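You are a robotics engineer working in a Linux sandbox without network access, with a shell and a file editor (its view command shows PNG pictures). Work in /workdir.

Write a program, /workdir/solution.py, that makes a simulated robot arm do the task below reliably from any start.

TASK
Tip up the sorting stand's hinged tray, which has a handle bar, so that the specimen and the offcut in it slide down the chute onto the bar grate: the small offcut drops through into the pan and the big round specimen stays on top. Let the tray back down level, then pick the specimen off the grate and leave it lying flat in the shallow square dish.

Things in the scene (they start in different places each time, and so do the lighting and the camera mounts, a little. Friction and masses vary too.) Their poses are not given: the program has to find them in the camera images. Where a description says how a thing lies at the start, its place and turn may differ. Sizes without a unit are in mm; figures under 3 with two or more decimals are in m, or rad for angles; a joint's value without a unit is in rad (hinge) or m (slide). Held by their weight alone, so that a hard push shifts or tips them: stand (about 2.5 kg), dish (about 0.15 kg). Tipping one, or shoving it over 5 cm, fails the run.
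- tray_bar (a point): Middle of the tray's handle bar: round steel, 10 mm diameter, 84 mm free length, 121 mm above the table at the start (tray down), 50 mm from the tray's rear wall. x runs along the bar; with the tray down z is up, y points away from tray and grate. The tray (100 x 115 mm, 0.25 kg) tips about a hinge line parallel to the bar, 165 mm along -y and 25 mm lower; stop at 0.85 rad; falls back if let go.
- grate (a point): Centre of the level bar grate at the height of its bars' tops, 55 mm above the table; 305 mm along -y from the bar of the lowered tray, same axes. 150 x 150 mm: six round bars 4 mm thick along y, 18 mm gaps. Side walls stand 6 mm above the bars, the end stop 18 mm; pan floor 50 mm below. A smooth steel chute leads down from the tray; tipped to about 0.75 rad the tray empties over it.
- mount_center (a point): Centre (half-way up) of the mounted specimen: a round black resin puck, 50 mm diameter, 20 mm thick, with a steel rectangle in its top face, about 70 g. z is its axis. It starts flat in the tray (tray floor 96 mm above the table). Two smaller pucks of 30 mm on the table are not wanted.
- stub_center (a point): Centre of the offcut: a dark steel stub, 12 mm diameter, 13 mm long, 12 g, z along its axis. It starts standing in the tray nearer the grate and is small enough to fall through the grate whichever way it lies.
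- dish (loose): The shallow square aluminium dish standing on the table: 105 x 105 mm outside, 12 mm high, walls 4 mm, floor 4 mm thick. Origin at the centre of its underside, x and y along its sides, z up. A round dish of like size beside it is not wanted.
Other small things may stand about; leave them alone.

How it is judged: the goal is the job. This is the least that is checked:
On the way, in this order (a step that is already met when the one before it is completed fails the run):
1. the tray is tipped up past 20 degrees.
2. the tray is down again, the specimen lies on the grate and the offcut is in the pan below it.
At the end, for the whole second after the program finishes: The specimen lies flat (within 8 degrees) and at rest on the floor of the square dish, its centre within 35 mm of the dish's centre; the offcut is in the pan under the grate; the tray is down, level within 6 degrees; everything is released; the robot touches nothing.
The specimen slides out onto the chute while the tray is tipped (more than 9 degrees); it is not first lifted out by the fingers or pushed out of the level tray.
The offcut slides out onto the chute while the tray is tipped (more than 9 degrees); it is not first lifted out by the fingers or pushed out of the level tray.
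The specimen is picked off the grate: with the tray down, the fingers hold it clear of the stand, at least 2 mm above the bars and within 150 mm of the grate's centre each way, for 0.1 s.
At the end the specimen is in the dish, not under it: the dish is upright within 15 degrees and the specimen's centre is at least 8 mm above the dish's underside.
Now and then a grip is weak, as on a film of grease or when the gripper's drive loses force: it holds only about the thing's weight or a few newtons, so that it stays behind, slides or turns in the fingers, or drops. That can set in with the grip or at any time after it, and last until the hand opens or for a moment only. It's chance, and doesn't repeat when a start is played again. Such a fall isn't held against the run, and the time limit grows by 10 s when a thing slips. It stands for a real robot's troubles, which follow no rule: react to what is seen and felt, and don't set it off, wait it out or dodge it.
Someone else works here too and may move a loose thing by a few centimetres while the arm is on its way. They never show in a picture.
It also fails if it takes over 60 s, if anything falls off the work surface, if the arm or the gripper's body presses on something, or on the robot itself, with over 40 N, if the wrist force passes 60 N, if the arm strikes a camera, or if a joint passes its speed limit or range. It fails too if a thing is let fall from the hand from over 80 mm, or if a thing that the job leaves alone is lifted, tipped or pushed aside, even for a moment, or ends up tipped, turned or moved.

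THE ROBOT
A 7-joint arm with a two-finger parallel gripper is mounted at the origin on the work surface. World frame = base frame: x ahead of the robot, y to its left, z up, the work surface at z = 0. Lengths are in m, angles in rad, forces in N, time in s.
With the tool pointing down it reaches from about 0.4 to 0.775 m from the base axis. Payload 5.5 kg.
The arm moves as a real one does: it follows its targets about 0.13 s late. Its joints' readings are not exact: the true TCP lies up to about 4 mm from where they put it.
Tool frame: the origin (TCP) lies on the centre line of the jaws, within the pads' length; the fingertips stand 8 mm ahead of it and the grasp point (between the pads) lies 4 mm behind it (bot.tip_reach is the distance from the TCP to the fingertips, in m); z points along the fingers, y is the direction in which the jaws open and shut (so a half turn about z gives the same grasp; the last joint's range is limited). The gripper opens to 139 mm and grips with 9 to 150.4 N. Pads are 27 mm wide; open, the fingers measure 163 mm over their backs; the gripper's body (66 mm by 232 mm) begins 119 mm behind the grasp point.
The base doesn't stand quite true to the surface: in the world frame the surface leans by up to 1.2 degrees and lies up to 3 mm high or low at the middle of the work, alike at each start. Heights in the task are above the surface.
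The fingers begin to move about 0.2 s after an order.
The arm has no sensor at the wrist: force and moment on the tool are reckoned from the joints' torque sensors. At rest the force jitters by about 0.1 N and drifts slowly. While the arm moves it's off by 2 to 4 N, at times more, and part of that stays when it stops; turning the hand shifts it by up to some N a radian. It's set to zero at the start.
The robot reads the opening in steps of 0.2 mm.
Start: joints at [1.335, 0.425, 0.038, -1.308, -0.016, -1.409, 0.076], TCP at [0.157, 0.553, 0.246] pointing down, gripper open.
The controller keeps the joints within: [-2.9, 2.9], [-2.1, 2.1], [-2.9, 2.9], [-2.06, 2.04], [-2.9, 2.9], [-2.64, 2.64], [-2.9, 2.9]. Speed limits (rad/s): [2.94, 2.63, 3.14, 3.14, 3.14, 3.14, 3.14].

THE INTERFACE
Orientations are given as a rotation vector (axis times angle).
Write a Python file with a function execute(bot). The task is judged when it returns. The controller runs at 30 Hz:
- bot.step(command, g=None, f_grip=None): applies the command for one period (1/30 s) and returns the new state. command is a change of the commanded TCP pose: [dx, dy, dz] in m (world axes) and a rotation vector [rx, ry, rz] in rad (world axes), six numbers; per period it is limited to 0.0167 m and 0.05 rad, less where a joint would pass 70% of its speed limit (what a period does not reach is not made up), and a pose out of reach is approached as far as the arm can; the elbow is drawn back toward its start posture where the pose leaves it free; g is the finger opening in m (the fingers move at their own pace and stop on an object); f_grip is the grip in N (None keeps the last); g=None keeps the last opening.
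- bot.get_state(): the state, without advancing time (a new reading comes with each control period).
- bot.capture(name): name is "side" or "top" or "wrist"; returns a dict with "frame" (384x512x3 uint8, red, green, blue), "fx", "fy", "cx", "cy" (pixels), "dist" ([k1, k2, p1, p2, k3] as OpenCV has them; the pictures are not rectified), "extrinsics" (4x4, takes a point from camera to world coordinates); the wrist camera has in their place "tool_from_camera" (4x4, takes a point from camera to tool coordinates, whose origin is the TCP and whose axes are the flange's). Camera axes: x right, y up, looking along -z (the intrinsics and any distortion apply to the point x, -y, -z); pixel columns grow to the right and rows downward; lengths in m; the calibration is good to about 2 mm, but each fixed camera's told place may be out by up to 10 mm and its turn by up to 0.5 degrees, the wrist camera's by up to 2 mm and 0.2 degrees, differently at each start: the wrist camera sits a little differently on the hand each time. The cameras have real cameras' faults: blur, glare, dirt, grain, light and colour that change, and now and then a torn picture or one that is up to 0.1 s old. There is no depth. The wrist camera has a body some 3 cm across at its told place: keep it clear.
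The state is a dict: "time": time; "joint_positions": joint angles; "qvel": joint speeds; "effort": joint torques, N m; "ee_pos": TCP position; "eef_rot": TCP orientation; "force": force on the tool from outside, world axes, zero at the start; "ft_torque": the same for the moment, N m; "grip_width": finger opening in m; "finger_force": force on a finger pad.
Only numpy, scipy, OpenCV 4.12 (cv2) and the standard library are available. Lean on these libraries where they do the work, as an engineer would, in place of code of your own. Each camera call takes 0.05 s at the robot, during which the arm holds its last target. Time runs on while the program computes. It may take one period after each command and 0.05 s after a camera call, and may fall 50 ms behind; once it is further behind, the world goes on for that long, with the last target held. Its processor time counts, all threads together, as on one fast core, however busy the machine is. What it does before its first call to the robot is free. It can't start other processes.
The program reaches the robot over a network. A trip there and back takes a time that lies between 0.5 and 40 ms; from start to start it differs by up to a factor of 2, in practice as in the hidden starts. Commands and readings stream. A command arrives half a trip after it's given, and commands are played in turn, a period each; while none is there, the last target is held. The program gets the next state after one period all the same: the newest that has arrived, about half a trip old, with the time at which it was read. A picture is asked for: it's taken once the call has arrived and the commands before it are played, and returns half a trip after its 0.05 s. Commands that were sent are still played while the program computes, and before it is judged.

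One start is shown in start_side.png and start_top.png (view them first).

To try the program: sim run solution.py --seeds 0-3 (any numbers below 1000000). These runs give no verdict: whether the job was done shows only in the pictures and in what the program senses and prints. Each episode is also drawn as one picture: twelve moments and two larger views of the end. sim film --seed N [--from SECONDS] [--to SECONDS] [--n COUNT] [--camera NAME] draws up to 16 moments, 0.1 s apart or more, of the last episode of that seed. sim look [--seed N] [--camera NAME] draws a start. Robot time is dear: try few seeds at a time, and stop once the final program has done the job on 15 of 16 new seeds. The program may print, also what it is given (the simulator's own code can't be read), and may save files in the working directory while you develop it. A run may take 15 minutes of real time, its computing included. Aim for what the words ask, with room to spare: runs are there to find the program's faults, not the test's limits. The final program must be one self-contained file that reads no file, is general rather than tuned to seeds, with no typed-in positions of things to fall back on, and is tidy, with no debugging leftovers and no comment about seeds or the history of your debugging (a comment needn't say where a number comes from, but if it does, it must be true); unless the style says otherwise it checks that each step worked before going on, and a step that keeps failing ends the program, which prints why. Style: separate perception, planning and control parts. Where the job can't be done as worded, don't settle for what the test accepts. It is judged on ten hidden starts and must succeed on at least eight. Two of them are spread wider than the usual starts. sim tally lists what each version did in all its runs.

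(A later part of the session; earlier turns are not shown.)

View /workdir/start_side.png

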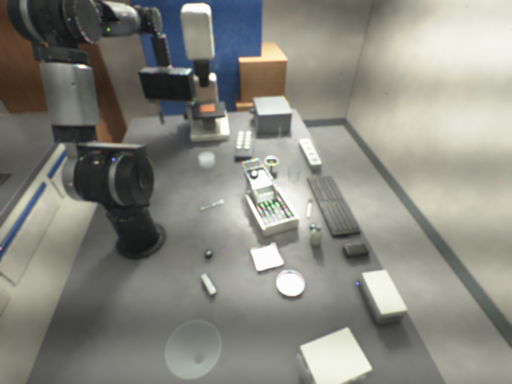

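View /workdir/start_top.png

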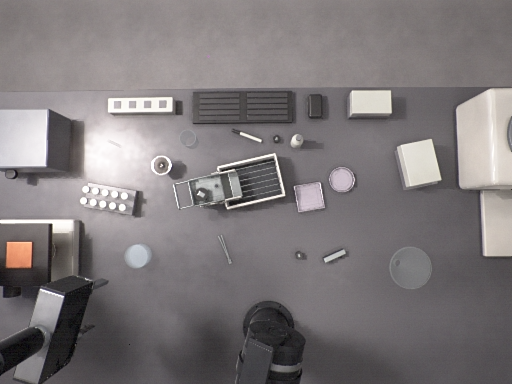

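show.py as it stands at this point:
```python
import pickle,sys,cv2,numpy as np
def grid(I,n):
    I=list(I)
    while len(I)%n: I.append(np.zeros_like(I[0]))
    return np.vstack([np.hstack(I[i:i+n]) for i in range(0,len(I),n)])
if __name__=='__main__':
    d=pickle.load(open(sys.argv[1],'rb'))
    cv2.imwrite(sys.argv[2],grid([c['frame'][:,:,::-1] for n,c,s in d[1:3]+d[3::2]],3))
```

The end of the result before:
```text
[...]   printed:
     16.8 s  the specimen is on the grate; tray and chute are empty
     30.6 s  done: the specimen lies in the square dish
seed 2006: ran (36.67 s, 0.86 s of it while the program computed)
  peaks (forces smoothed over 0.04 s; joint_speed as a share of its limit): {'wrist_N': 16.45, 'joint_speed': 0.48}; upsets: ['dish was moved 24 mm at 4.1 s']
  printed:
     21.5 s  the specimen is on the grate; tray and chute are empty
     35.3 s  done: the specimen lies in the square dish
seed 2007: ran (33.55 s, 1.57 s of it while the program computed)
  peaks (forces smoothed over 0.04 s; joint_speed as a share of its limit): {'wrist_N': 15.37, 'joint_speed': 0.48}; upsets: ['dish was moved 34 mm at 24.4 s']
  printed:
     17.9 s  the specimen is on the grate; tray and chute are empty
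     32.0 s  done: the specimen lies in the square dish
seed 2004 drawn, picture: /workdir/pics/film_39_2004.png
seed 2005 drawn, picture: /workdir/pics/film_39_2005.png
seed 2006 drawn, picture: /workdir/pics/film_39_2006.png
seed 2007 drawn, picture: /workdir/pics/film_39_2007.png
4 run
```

```bash
cd /workdir; sim run solution.py --seeds 2008-2011; sim run solution.py --seeds 2012-2015; python3 -c "
import cv2,glob,numpy as np
from show import grid
I=[]
for s in range(2000,2016):
    im=cv2.imread(sorted(glob.glob(f'pics/film_*_{s}.png'))[-1])[675:]
    t=np.hstack([im[:300,100:500],im[60:360,750:1150]]);t=cv2.resize(t,None,fx=.62,fy=.62,interpolation=cv2.INTER_AREA);cv2.putText(t,str(s),(4,16),0,.6,(0,255,255),2);I.append(t)
cv2.imwrite('m.png',grid(I,3))"
```

View /workdir/m.png

```text
seed 2008: ran (33.17 s, 1.21 s of it while the program computed)
  peaks (forces smoothed over 0.04 s; joint_speed as a share of its limit): {'wrist_N': 15.6, 'joint_speed': 0.4}
  printed:
     17.9 s  the specimen is on the grate; tray and chute are empty
     31.8 s  done: the specimen lies in the square dish
seed 2009: ran (35.32 s, 1.33 s of it while the program computed)
  peaks (forces smoothed over 0.04 s; joint_speed as a share of its limit): {'wrist_N': 15.54, 'joint_speed': 0.5}; upsets: ['dish was moved 31 mm at 24.6 s']
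  printed:
     17.3 s  the specimen is on the grate; tray and chute are empty
     33.9 s  done: the specimen lies in the square dish
seed 2010: ran (32.67 s, 0.74 s of it while the program computed)
  peaks (forces smoothed over 0.04 s; joint_speed as a share of its limit): {'wrist_N': 16.1, 'joint_speed': 0.55}
  printed:
     16.9 s  the specimen is on the grate; tray and chute are empty
     31.3 s  done: the specimen lies in the square dish
seed 2011: ran (33.29 s, 0.77 s of it while the program computed)
  peaks (forces smoothed over 0.04 s; joint_speed as a share of its limit): {'wrist_N': 14.66, 'joint_speed': 0.44}; upsets: ['dish was moved 30 mm at 24.3 s']
  printed:
     17.4 s  the specimen is on the grate; tray and chute are empty
     31.9 s  done: the specimen lies in the square dish
seed 2008 drawn, picture: /workdir/pics/film_43_2008.png
seed 2009 drawn, picture: /workdir/pics/film_43_2009.png
seed 2010 drawn, picture: /workdir/pics/film_43_2010.png
seed 2011 drawn, picture: /workdir/pics/film_43_2011.png
4 run
seed 2012: ran (33.1 s, 0.93 s of it while the program computed)
  peaks (forces smoothed over 0.04 s; joint_speed as a share of its limit): {'wrist_N': 16.18, 'joint_speed': 0.33}
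  printed:
     17.0 s  the specimen is on the grate; tray and chute are empty
     31.7 s  done: the specimen lies in the square dish
seed 2013: ran (33.2 s, 1.27 s of it while the program computed)
  peaks (forces smoothed over 0.04 s; joint_speed as a share of its limit): {'wrist_N': 18.17, 'joint_speed': 0.47}; upsets: ['dish was moved 24 mm at 19.5 s']
  printed:
     17.8 s  the specimen is on the grate; tray and chute are empty
     31.8 s  done: the specimen lies in the square dish
seed 2014: ran (33.4 s, 0.92 s of it while the program computed)
  peaks (forces smoothed over 0.04 s; joint_speed as a share of its limit): {'wrist_N': 15.15, 'joint_speed': 0.5}; upsets: ['dish was moved 28 mm at 19.2 s']
  printed:
     17.4 s  the specimen is on the grate; tray and chute are empty
     31.9 s  done: the specimen lies in the square dish
seed 2015: ran (32.57 s, 0.97 s of it while the program computed)
  peaks (forces smoothed over 0.04 s; joint_speed as a share of its limit): {'wrist_N': 14.5, 'joint_speed': 0.5}; upsets: ['dish was moved 31 mm at 24.1 s']
  printed:
     16.8 s  the specimen is on the grate; tray and chute are empty
     31.1 s  done: the specimen lies in the square dish
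seed 2012 drawn, picture: /workdir/pics/film_47_2012.png
seed 2013 drawn, picture: /workdir/pics/film_47_2013.png
seed 2014 drawn, picture: /workdir/pics/film_47_2014.png
seed 2015 drawn, picture: /workdir/pics/film_47_2015.png
4 run
```

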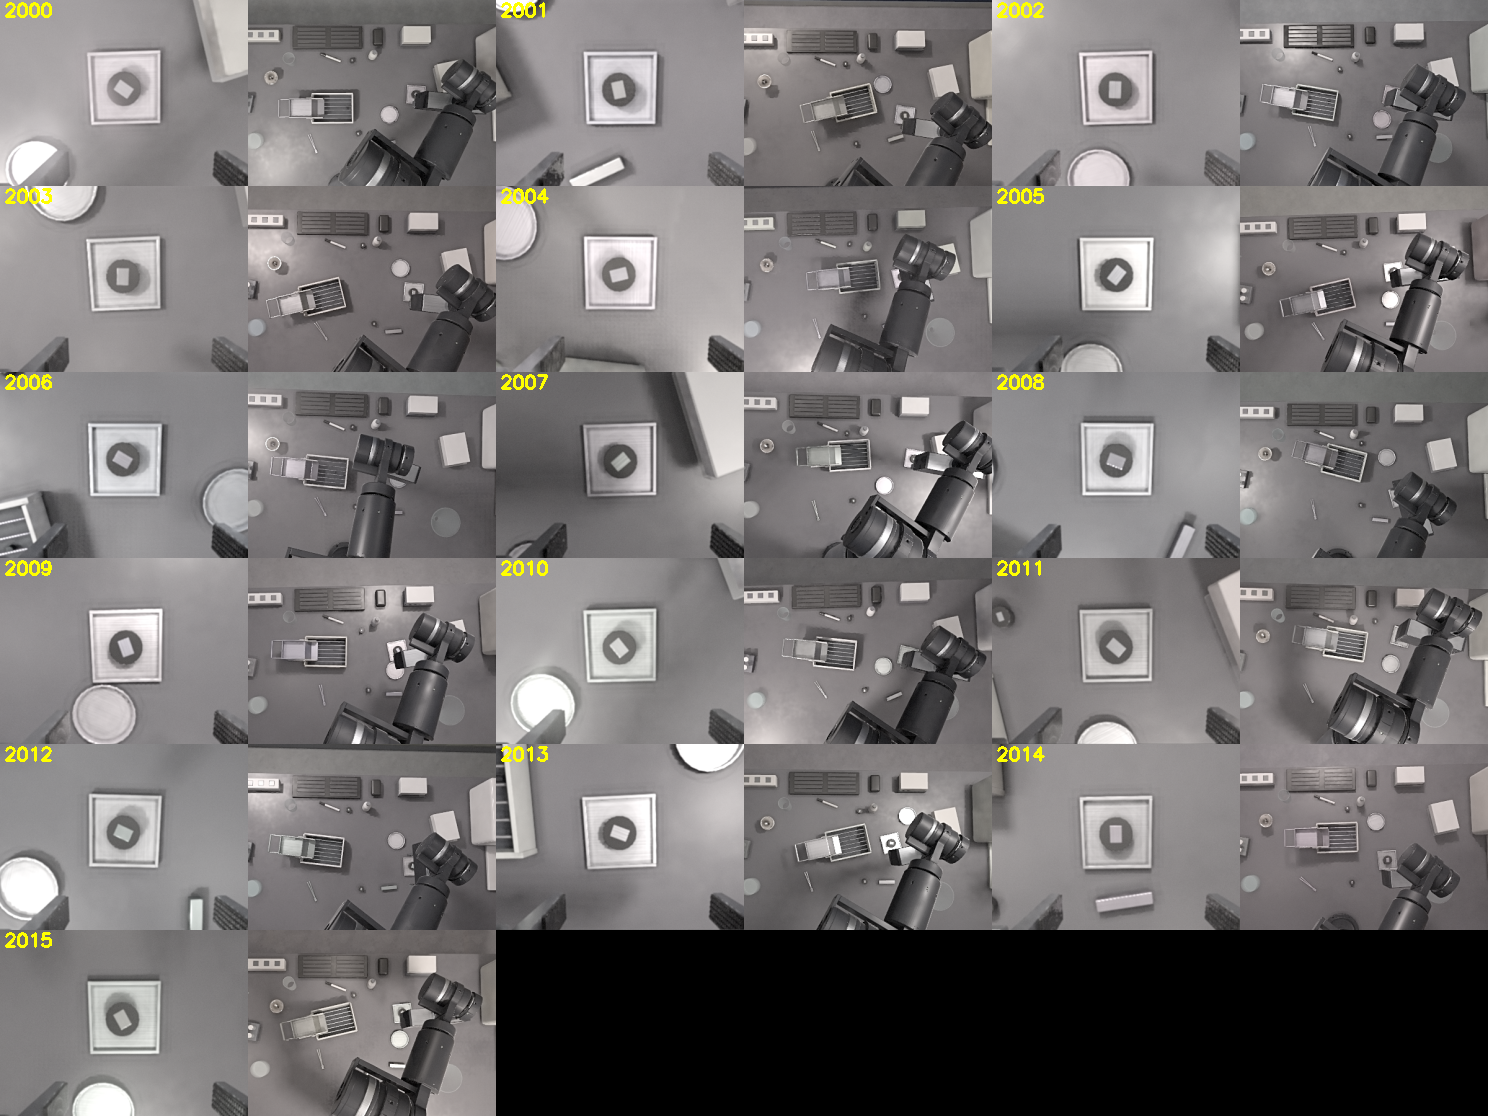

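```bash
cd /workdir; cat > oc.py <<'E'
import subprocess,cv2,numpy as np
from show import grid
T=[16.8,17.2,17.0,17.1,17.4,16.8,21.5,17.9,17.9,17.3,16.9,17.4,17.0,17.8,17.4,16.8];I=[]
for s,t in zip(range(2000,2016),T):
    f=subprocess.run(f'sim film --seed {s} --from {t+1.3:.1f} --to {t+2.8:.1f} --n 2 --camera wrist',shell=True,capture_output=True,text=True).stdout.split()[-1]
    im=cv2.imread(f);w=im.shape[1]//2 if im.shape[1]<1100 or im.shape[0]>300 else 300;h=int(w*.75*.68)
    a=np.hstack([im[:h,int(w*.25):int(w*.85)],im[:h,w+int(w*.25):w+int(w*.85)]]);a=cv2.resize(a,(640,272),interpolation=cv2.INTER_CUBIC)
    a=(255*(a/255.)**.6).astype(np.uint8);cv2.putText(a,str(s),(4,16),0,.6,(0,0,255),2);I.append(a)
print(im.shape)
cv2.imwrite('m.png',grid(I[:8],2));cv2.imwrite('m1.png',grid(I[8:],2))
E
python3 oc.py; sim tally
```

View /workdir/m.png

View /workdir/m1.png

```text
(450, 1200, 3)
versions 1-5: 13 runs
version 6, i2.py: 1 runs, on seeds 24; peak wrist force 23 N, highest fall 69 mm, largest shift of a thing to be left alone 0 mm
version 7, i3.py: 1 runs, on seeds 22; peak wrist force 31 N, highest fall 61 mm, largest shift of a thing to be left alone 0 mm
version 8, i4.py: 1 runs, on seeds 39; peak wrist force 16 N, highest fall 25 mm, largest shift of a thing to be left alone 0 mm
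version 9, i1.py: 1 runs, on seeds 47; peak wrist force 16 N, highest fall 27 mm, largest shift of a thing to be left alone 0 mm
version 10, i2.py: 1 runs, on seeds 12; peak wrist force 22 N, highest fall 80 mm, largest shift of a thing to be left alone 0 mm
version 11, dev.py: 4 runs, on seeds 29,43,50,57; peak wrist force 23 N, highest fall 25 mm, largest shift of a thing to be left alone 0 mm
version 12, i2.py: 1 runs, on seeds 51; peak wrist force 59 N, highest fall 69 mm, largest shift of a thing to be left alone 0 mm
version 13, solution.py: 4 runs, on seeds 1000-1003; peak wrist force 62 N, highest fall 35 mm, largest shift of a thing to be left alone 107 mm
version 14, probe.py: 1 runs, on seeds 1001; peak wrist force 0 N, highest fall 0 mm, largest shift of a thing to be left alone 0 mm
version 15, i2.py: 1 runs, on seeds 51; peak wrist force 14 N, highest fall 79 mm, largest shift of a thing to be left alone 0 mm
version 16, dev.py: 2 runs, on seeds 47,1001; peak wrist force 17 N, highest fall 33 mm, largest shift of a thing to be left alone 0 mm
version 17, solution.py as it stands: 16 runs, on seeds 2000-2015; peak wrist force 20 N, highest fall 35 mm, largest shift of a thing to be left alone 0 mm
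```

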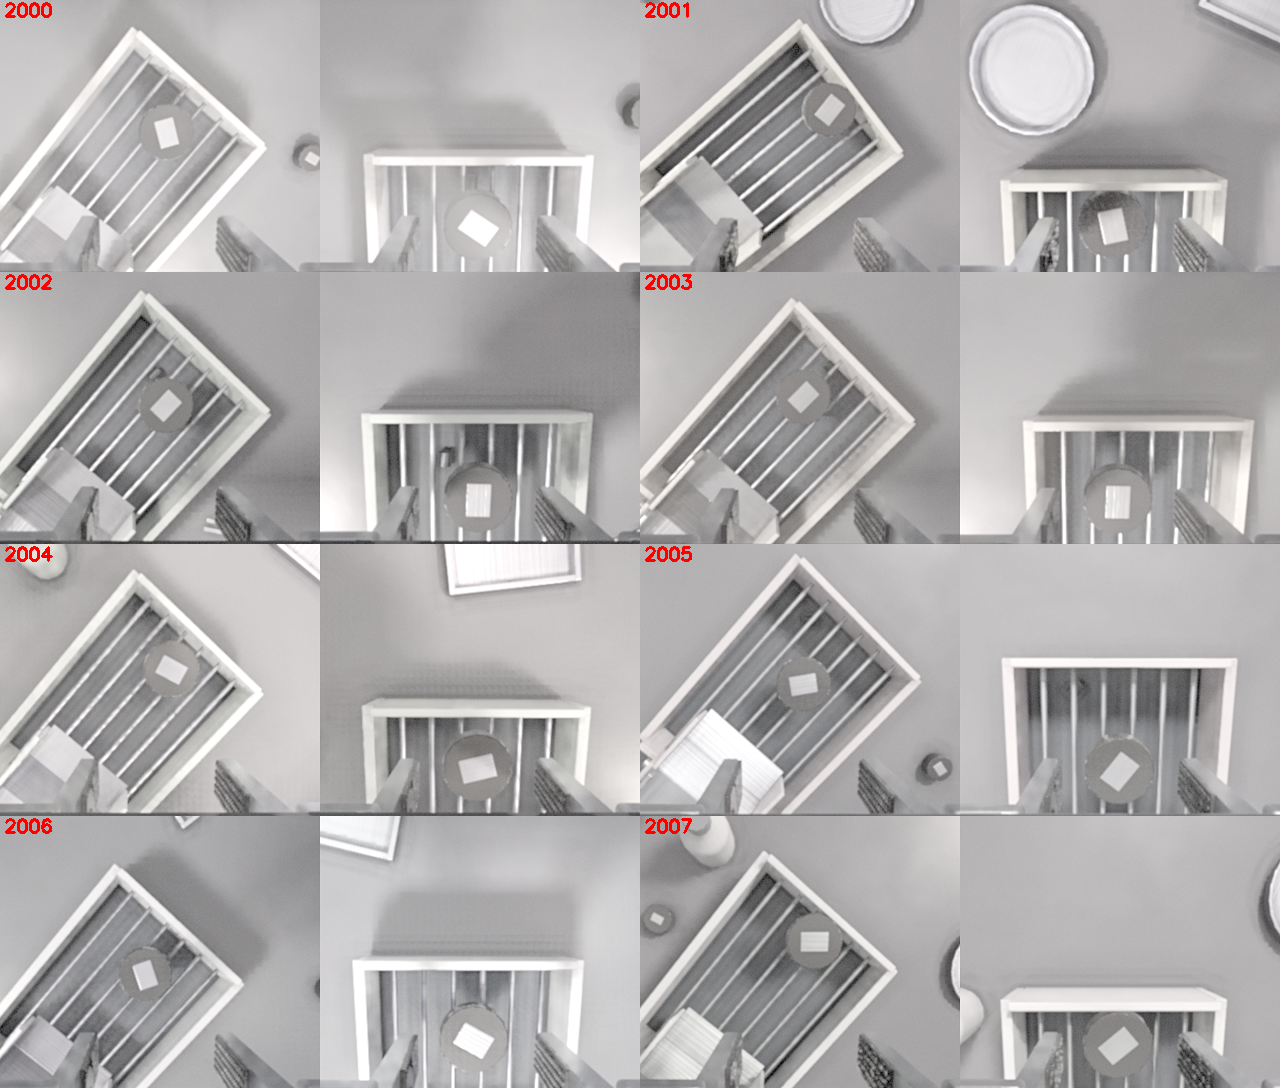

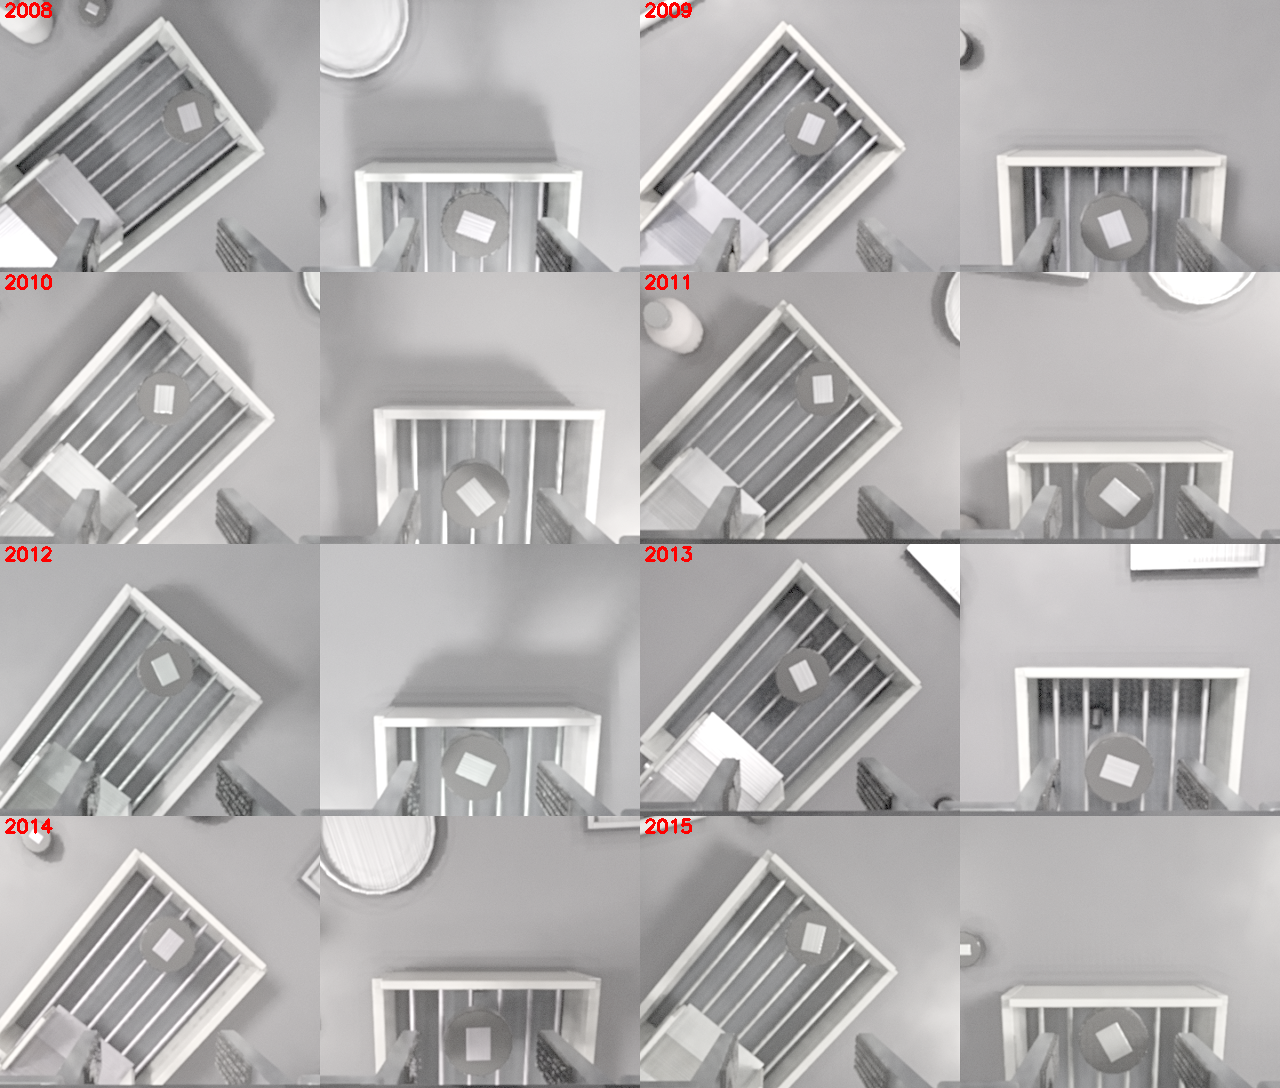

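```bash
cd /workdir; cat > oc.py <<'E'
import subprocess,cv2,numpy as np
from show import grid
T=dict(zip(range(2000,2016),[16.8,17.2,17.0,17.1,17.4,16.8,21.5,17.9,17.9,17.3,16.9,17.4,17.0,17.8,17.4,16.8]));I=[]
for s in (2000,2001,2003,2004,2006,2007,2010,2011,2012,2014,2015):
    t=T[s]
    f=subprocess.run(f'sim film --seed {s} --from {t-.3:.1f} --to {t+14:.1f} --n 2 --camera wrist',shell=True,capture_output=True,text=True).stdout.split()[-1]
    a=cv2.imread(f)[10:210,290:530]
    f=subprocess.run(f'sim film --seed {s} --from {t+6.3:.1f} --to {t+6.7:.1f} --n 2 --camera wrist',shell=True,capture_output=True,text=True).stdout.split()[-1]
    im=cv2.imread(f);a=np.hstack([a,im[100:300,180:480],im[100:300,700:1000]])
    a=cv2.createCLAHE(3,(6,2)).apply(cv2.cvtColor(a,cv2.COLOR_BGR2GRAY));cv2.putText(a,str(s),(4,16),0,.6,255,2);I.append(a)
cv2.imwrite('m.png',grid(I,2))
E
python3 oc.py
```

View /workdir/m.png

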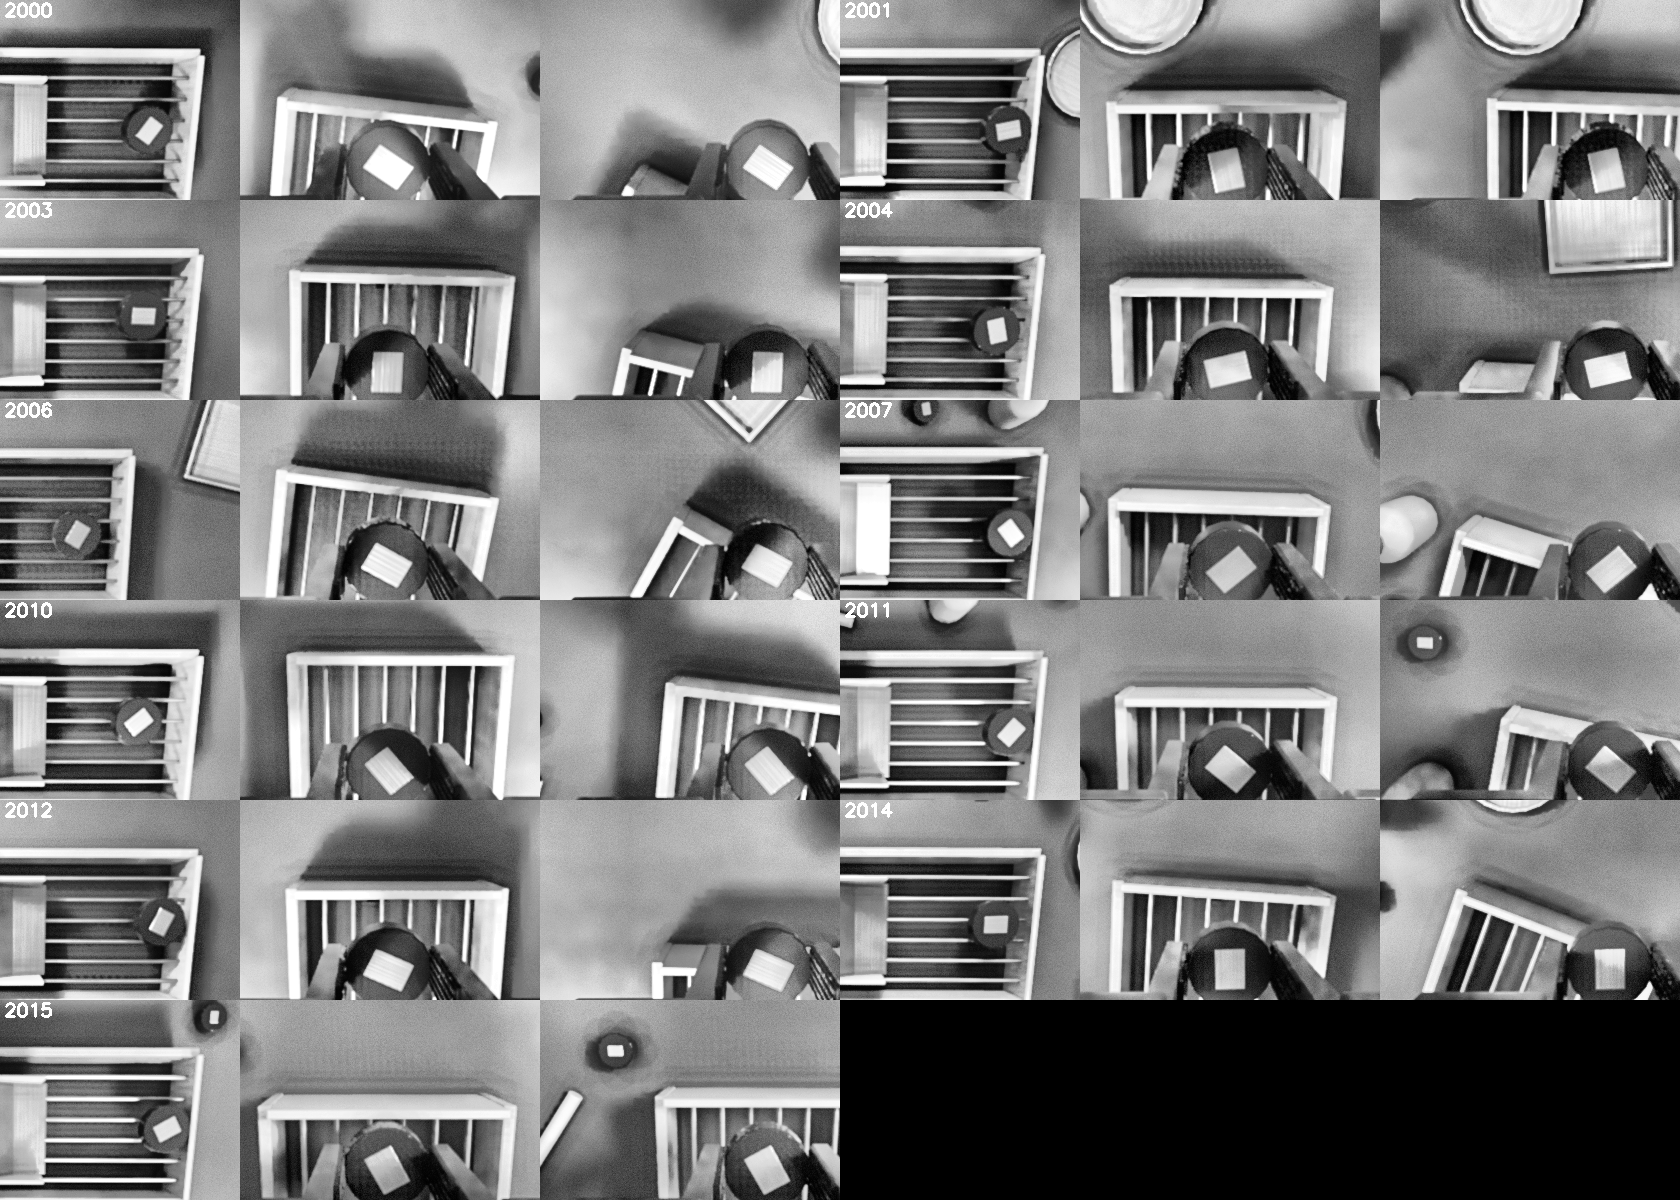

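```bash
cd /workdir; cat > oc.py <<'E'
import subprocess,cv2,numpy as np
from show import grid
I=[]
for s in (2000,2001,2003,2004,2006,2007,2010,2011,2012,2014,2015,2002):
    f=subprocess.run(f'sim film --seed {s} --from 0 --to {36 if s==2006 else 31.5} --n 2 --camera top',shell=True,capture_output=True,text=True).stdout.split()[-1]
    im=cv2.cvtColor(cv2.imread(f),cv2.COLOR_BGR2GRAY).astype(np.float32);w=im.shape[1]//2
    a,b=im[150:290,190:380],im[150:290,w+190:w+380]
    d=np.log(b+10)-np.log(a+10);d=cv2.GaussianBlur(d,(0,0),.8)-cv2.GaussianBlur(d,(0,0),6)
    t=np.hstack([255*(b/255)**.7,np.clip(128+500*d,0,255)]).astype(np.uint8);t=cv2.resize(t,None,fx=2.2,fy=2.2,interpolation=cv2.INTER_CUBIC);cv2.putText(t,str(s),(4,16),0,.6,255,2);I.append(t)
cv2.imwrite('m.png',grid(I,2))
E
python3 oc.py
```

View /workdir/m.png

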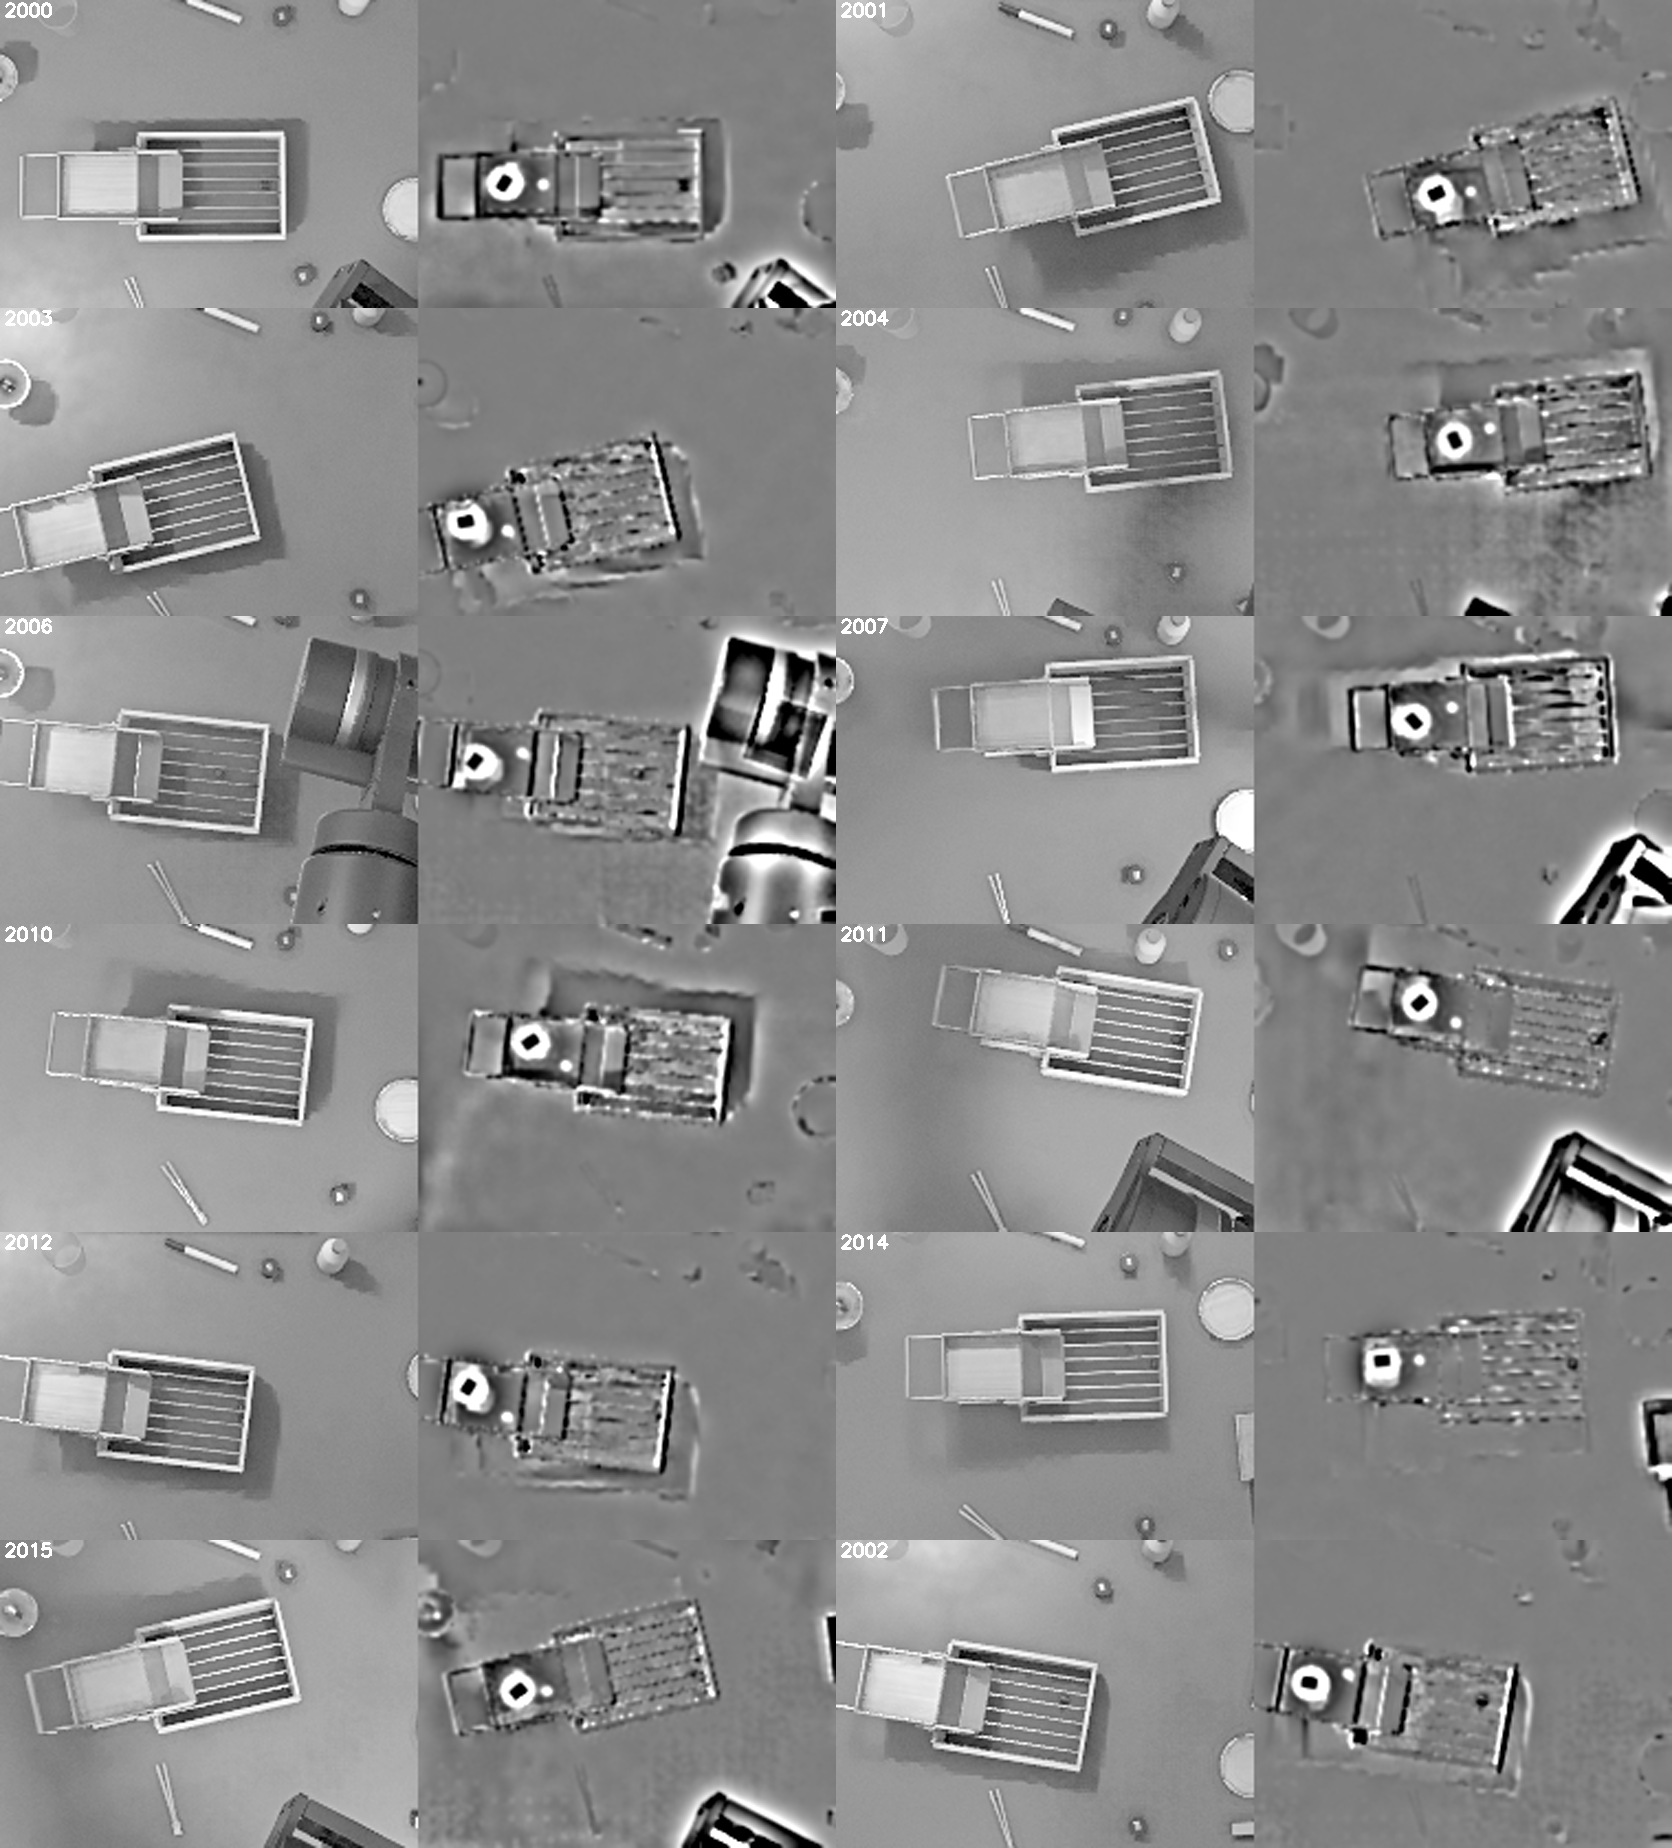

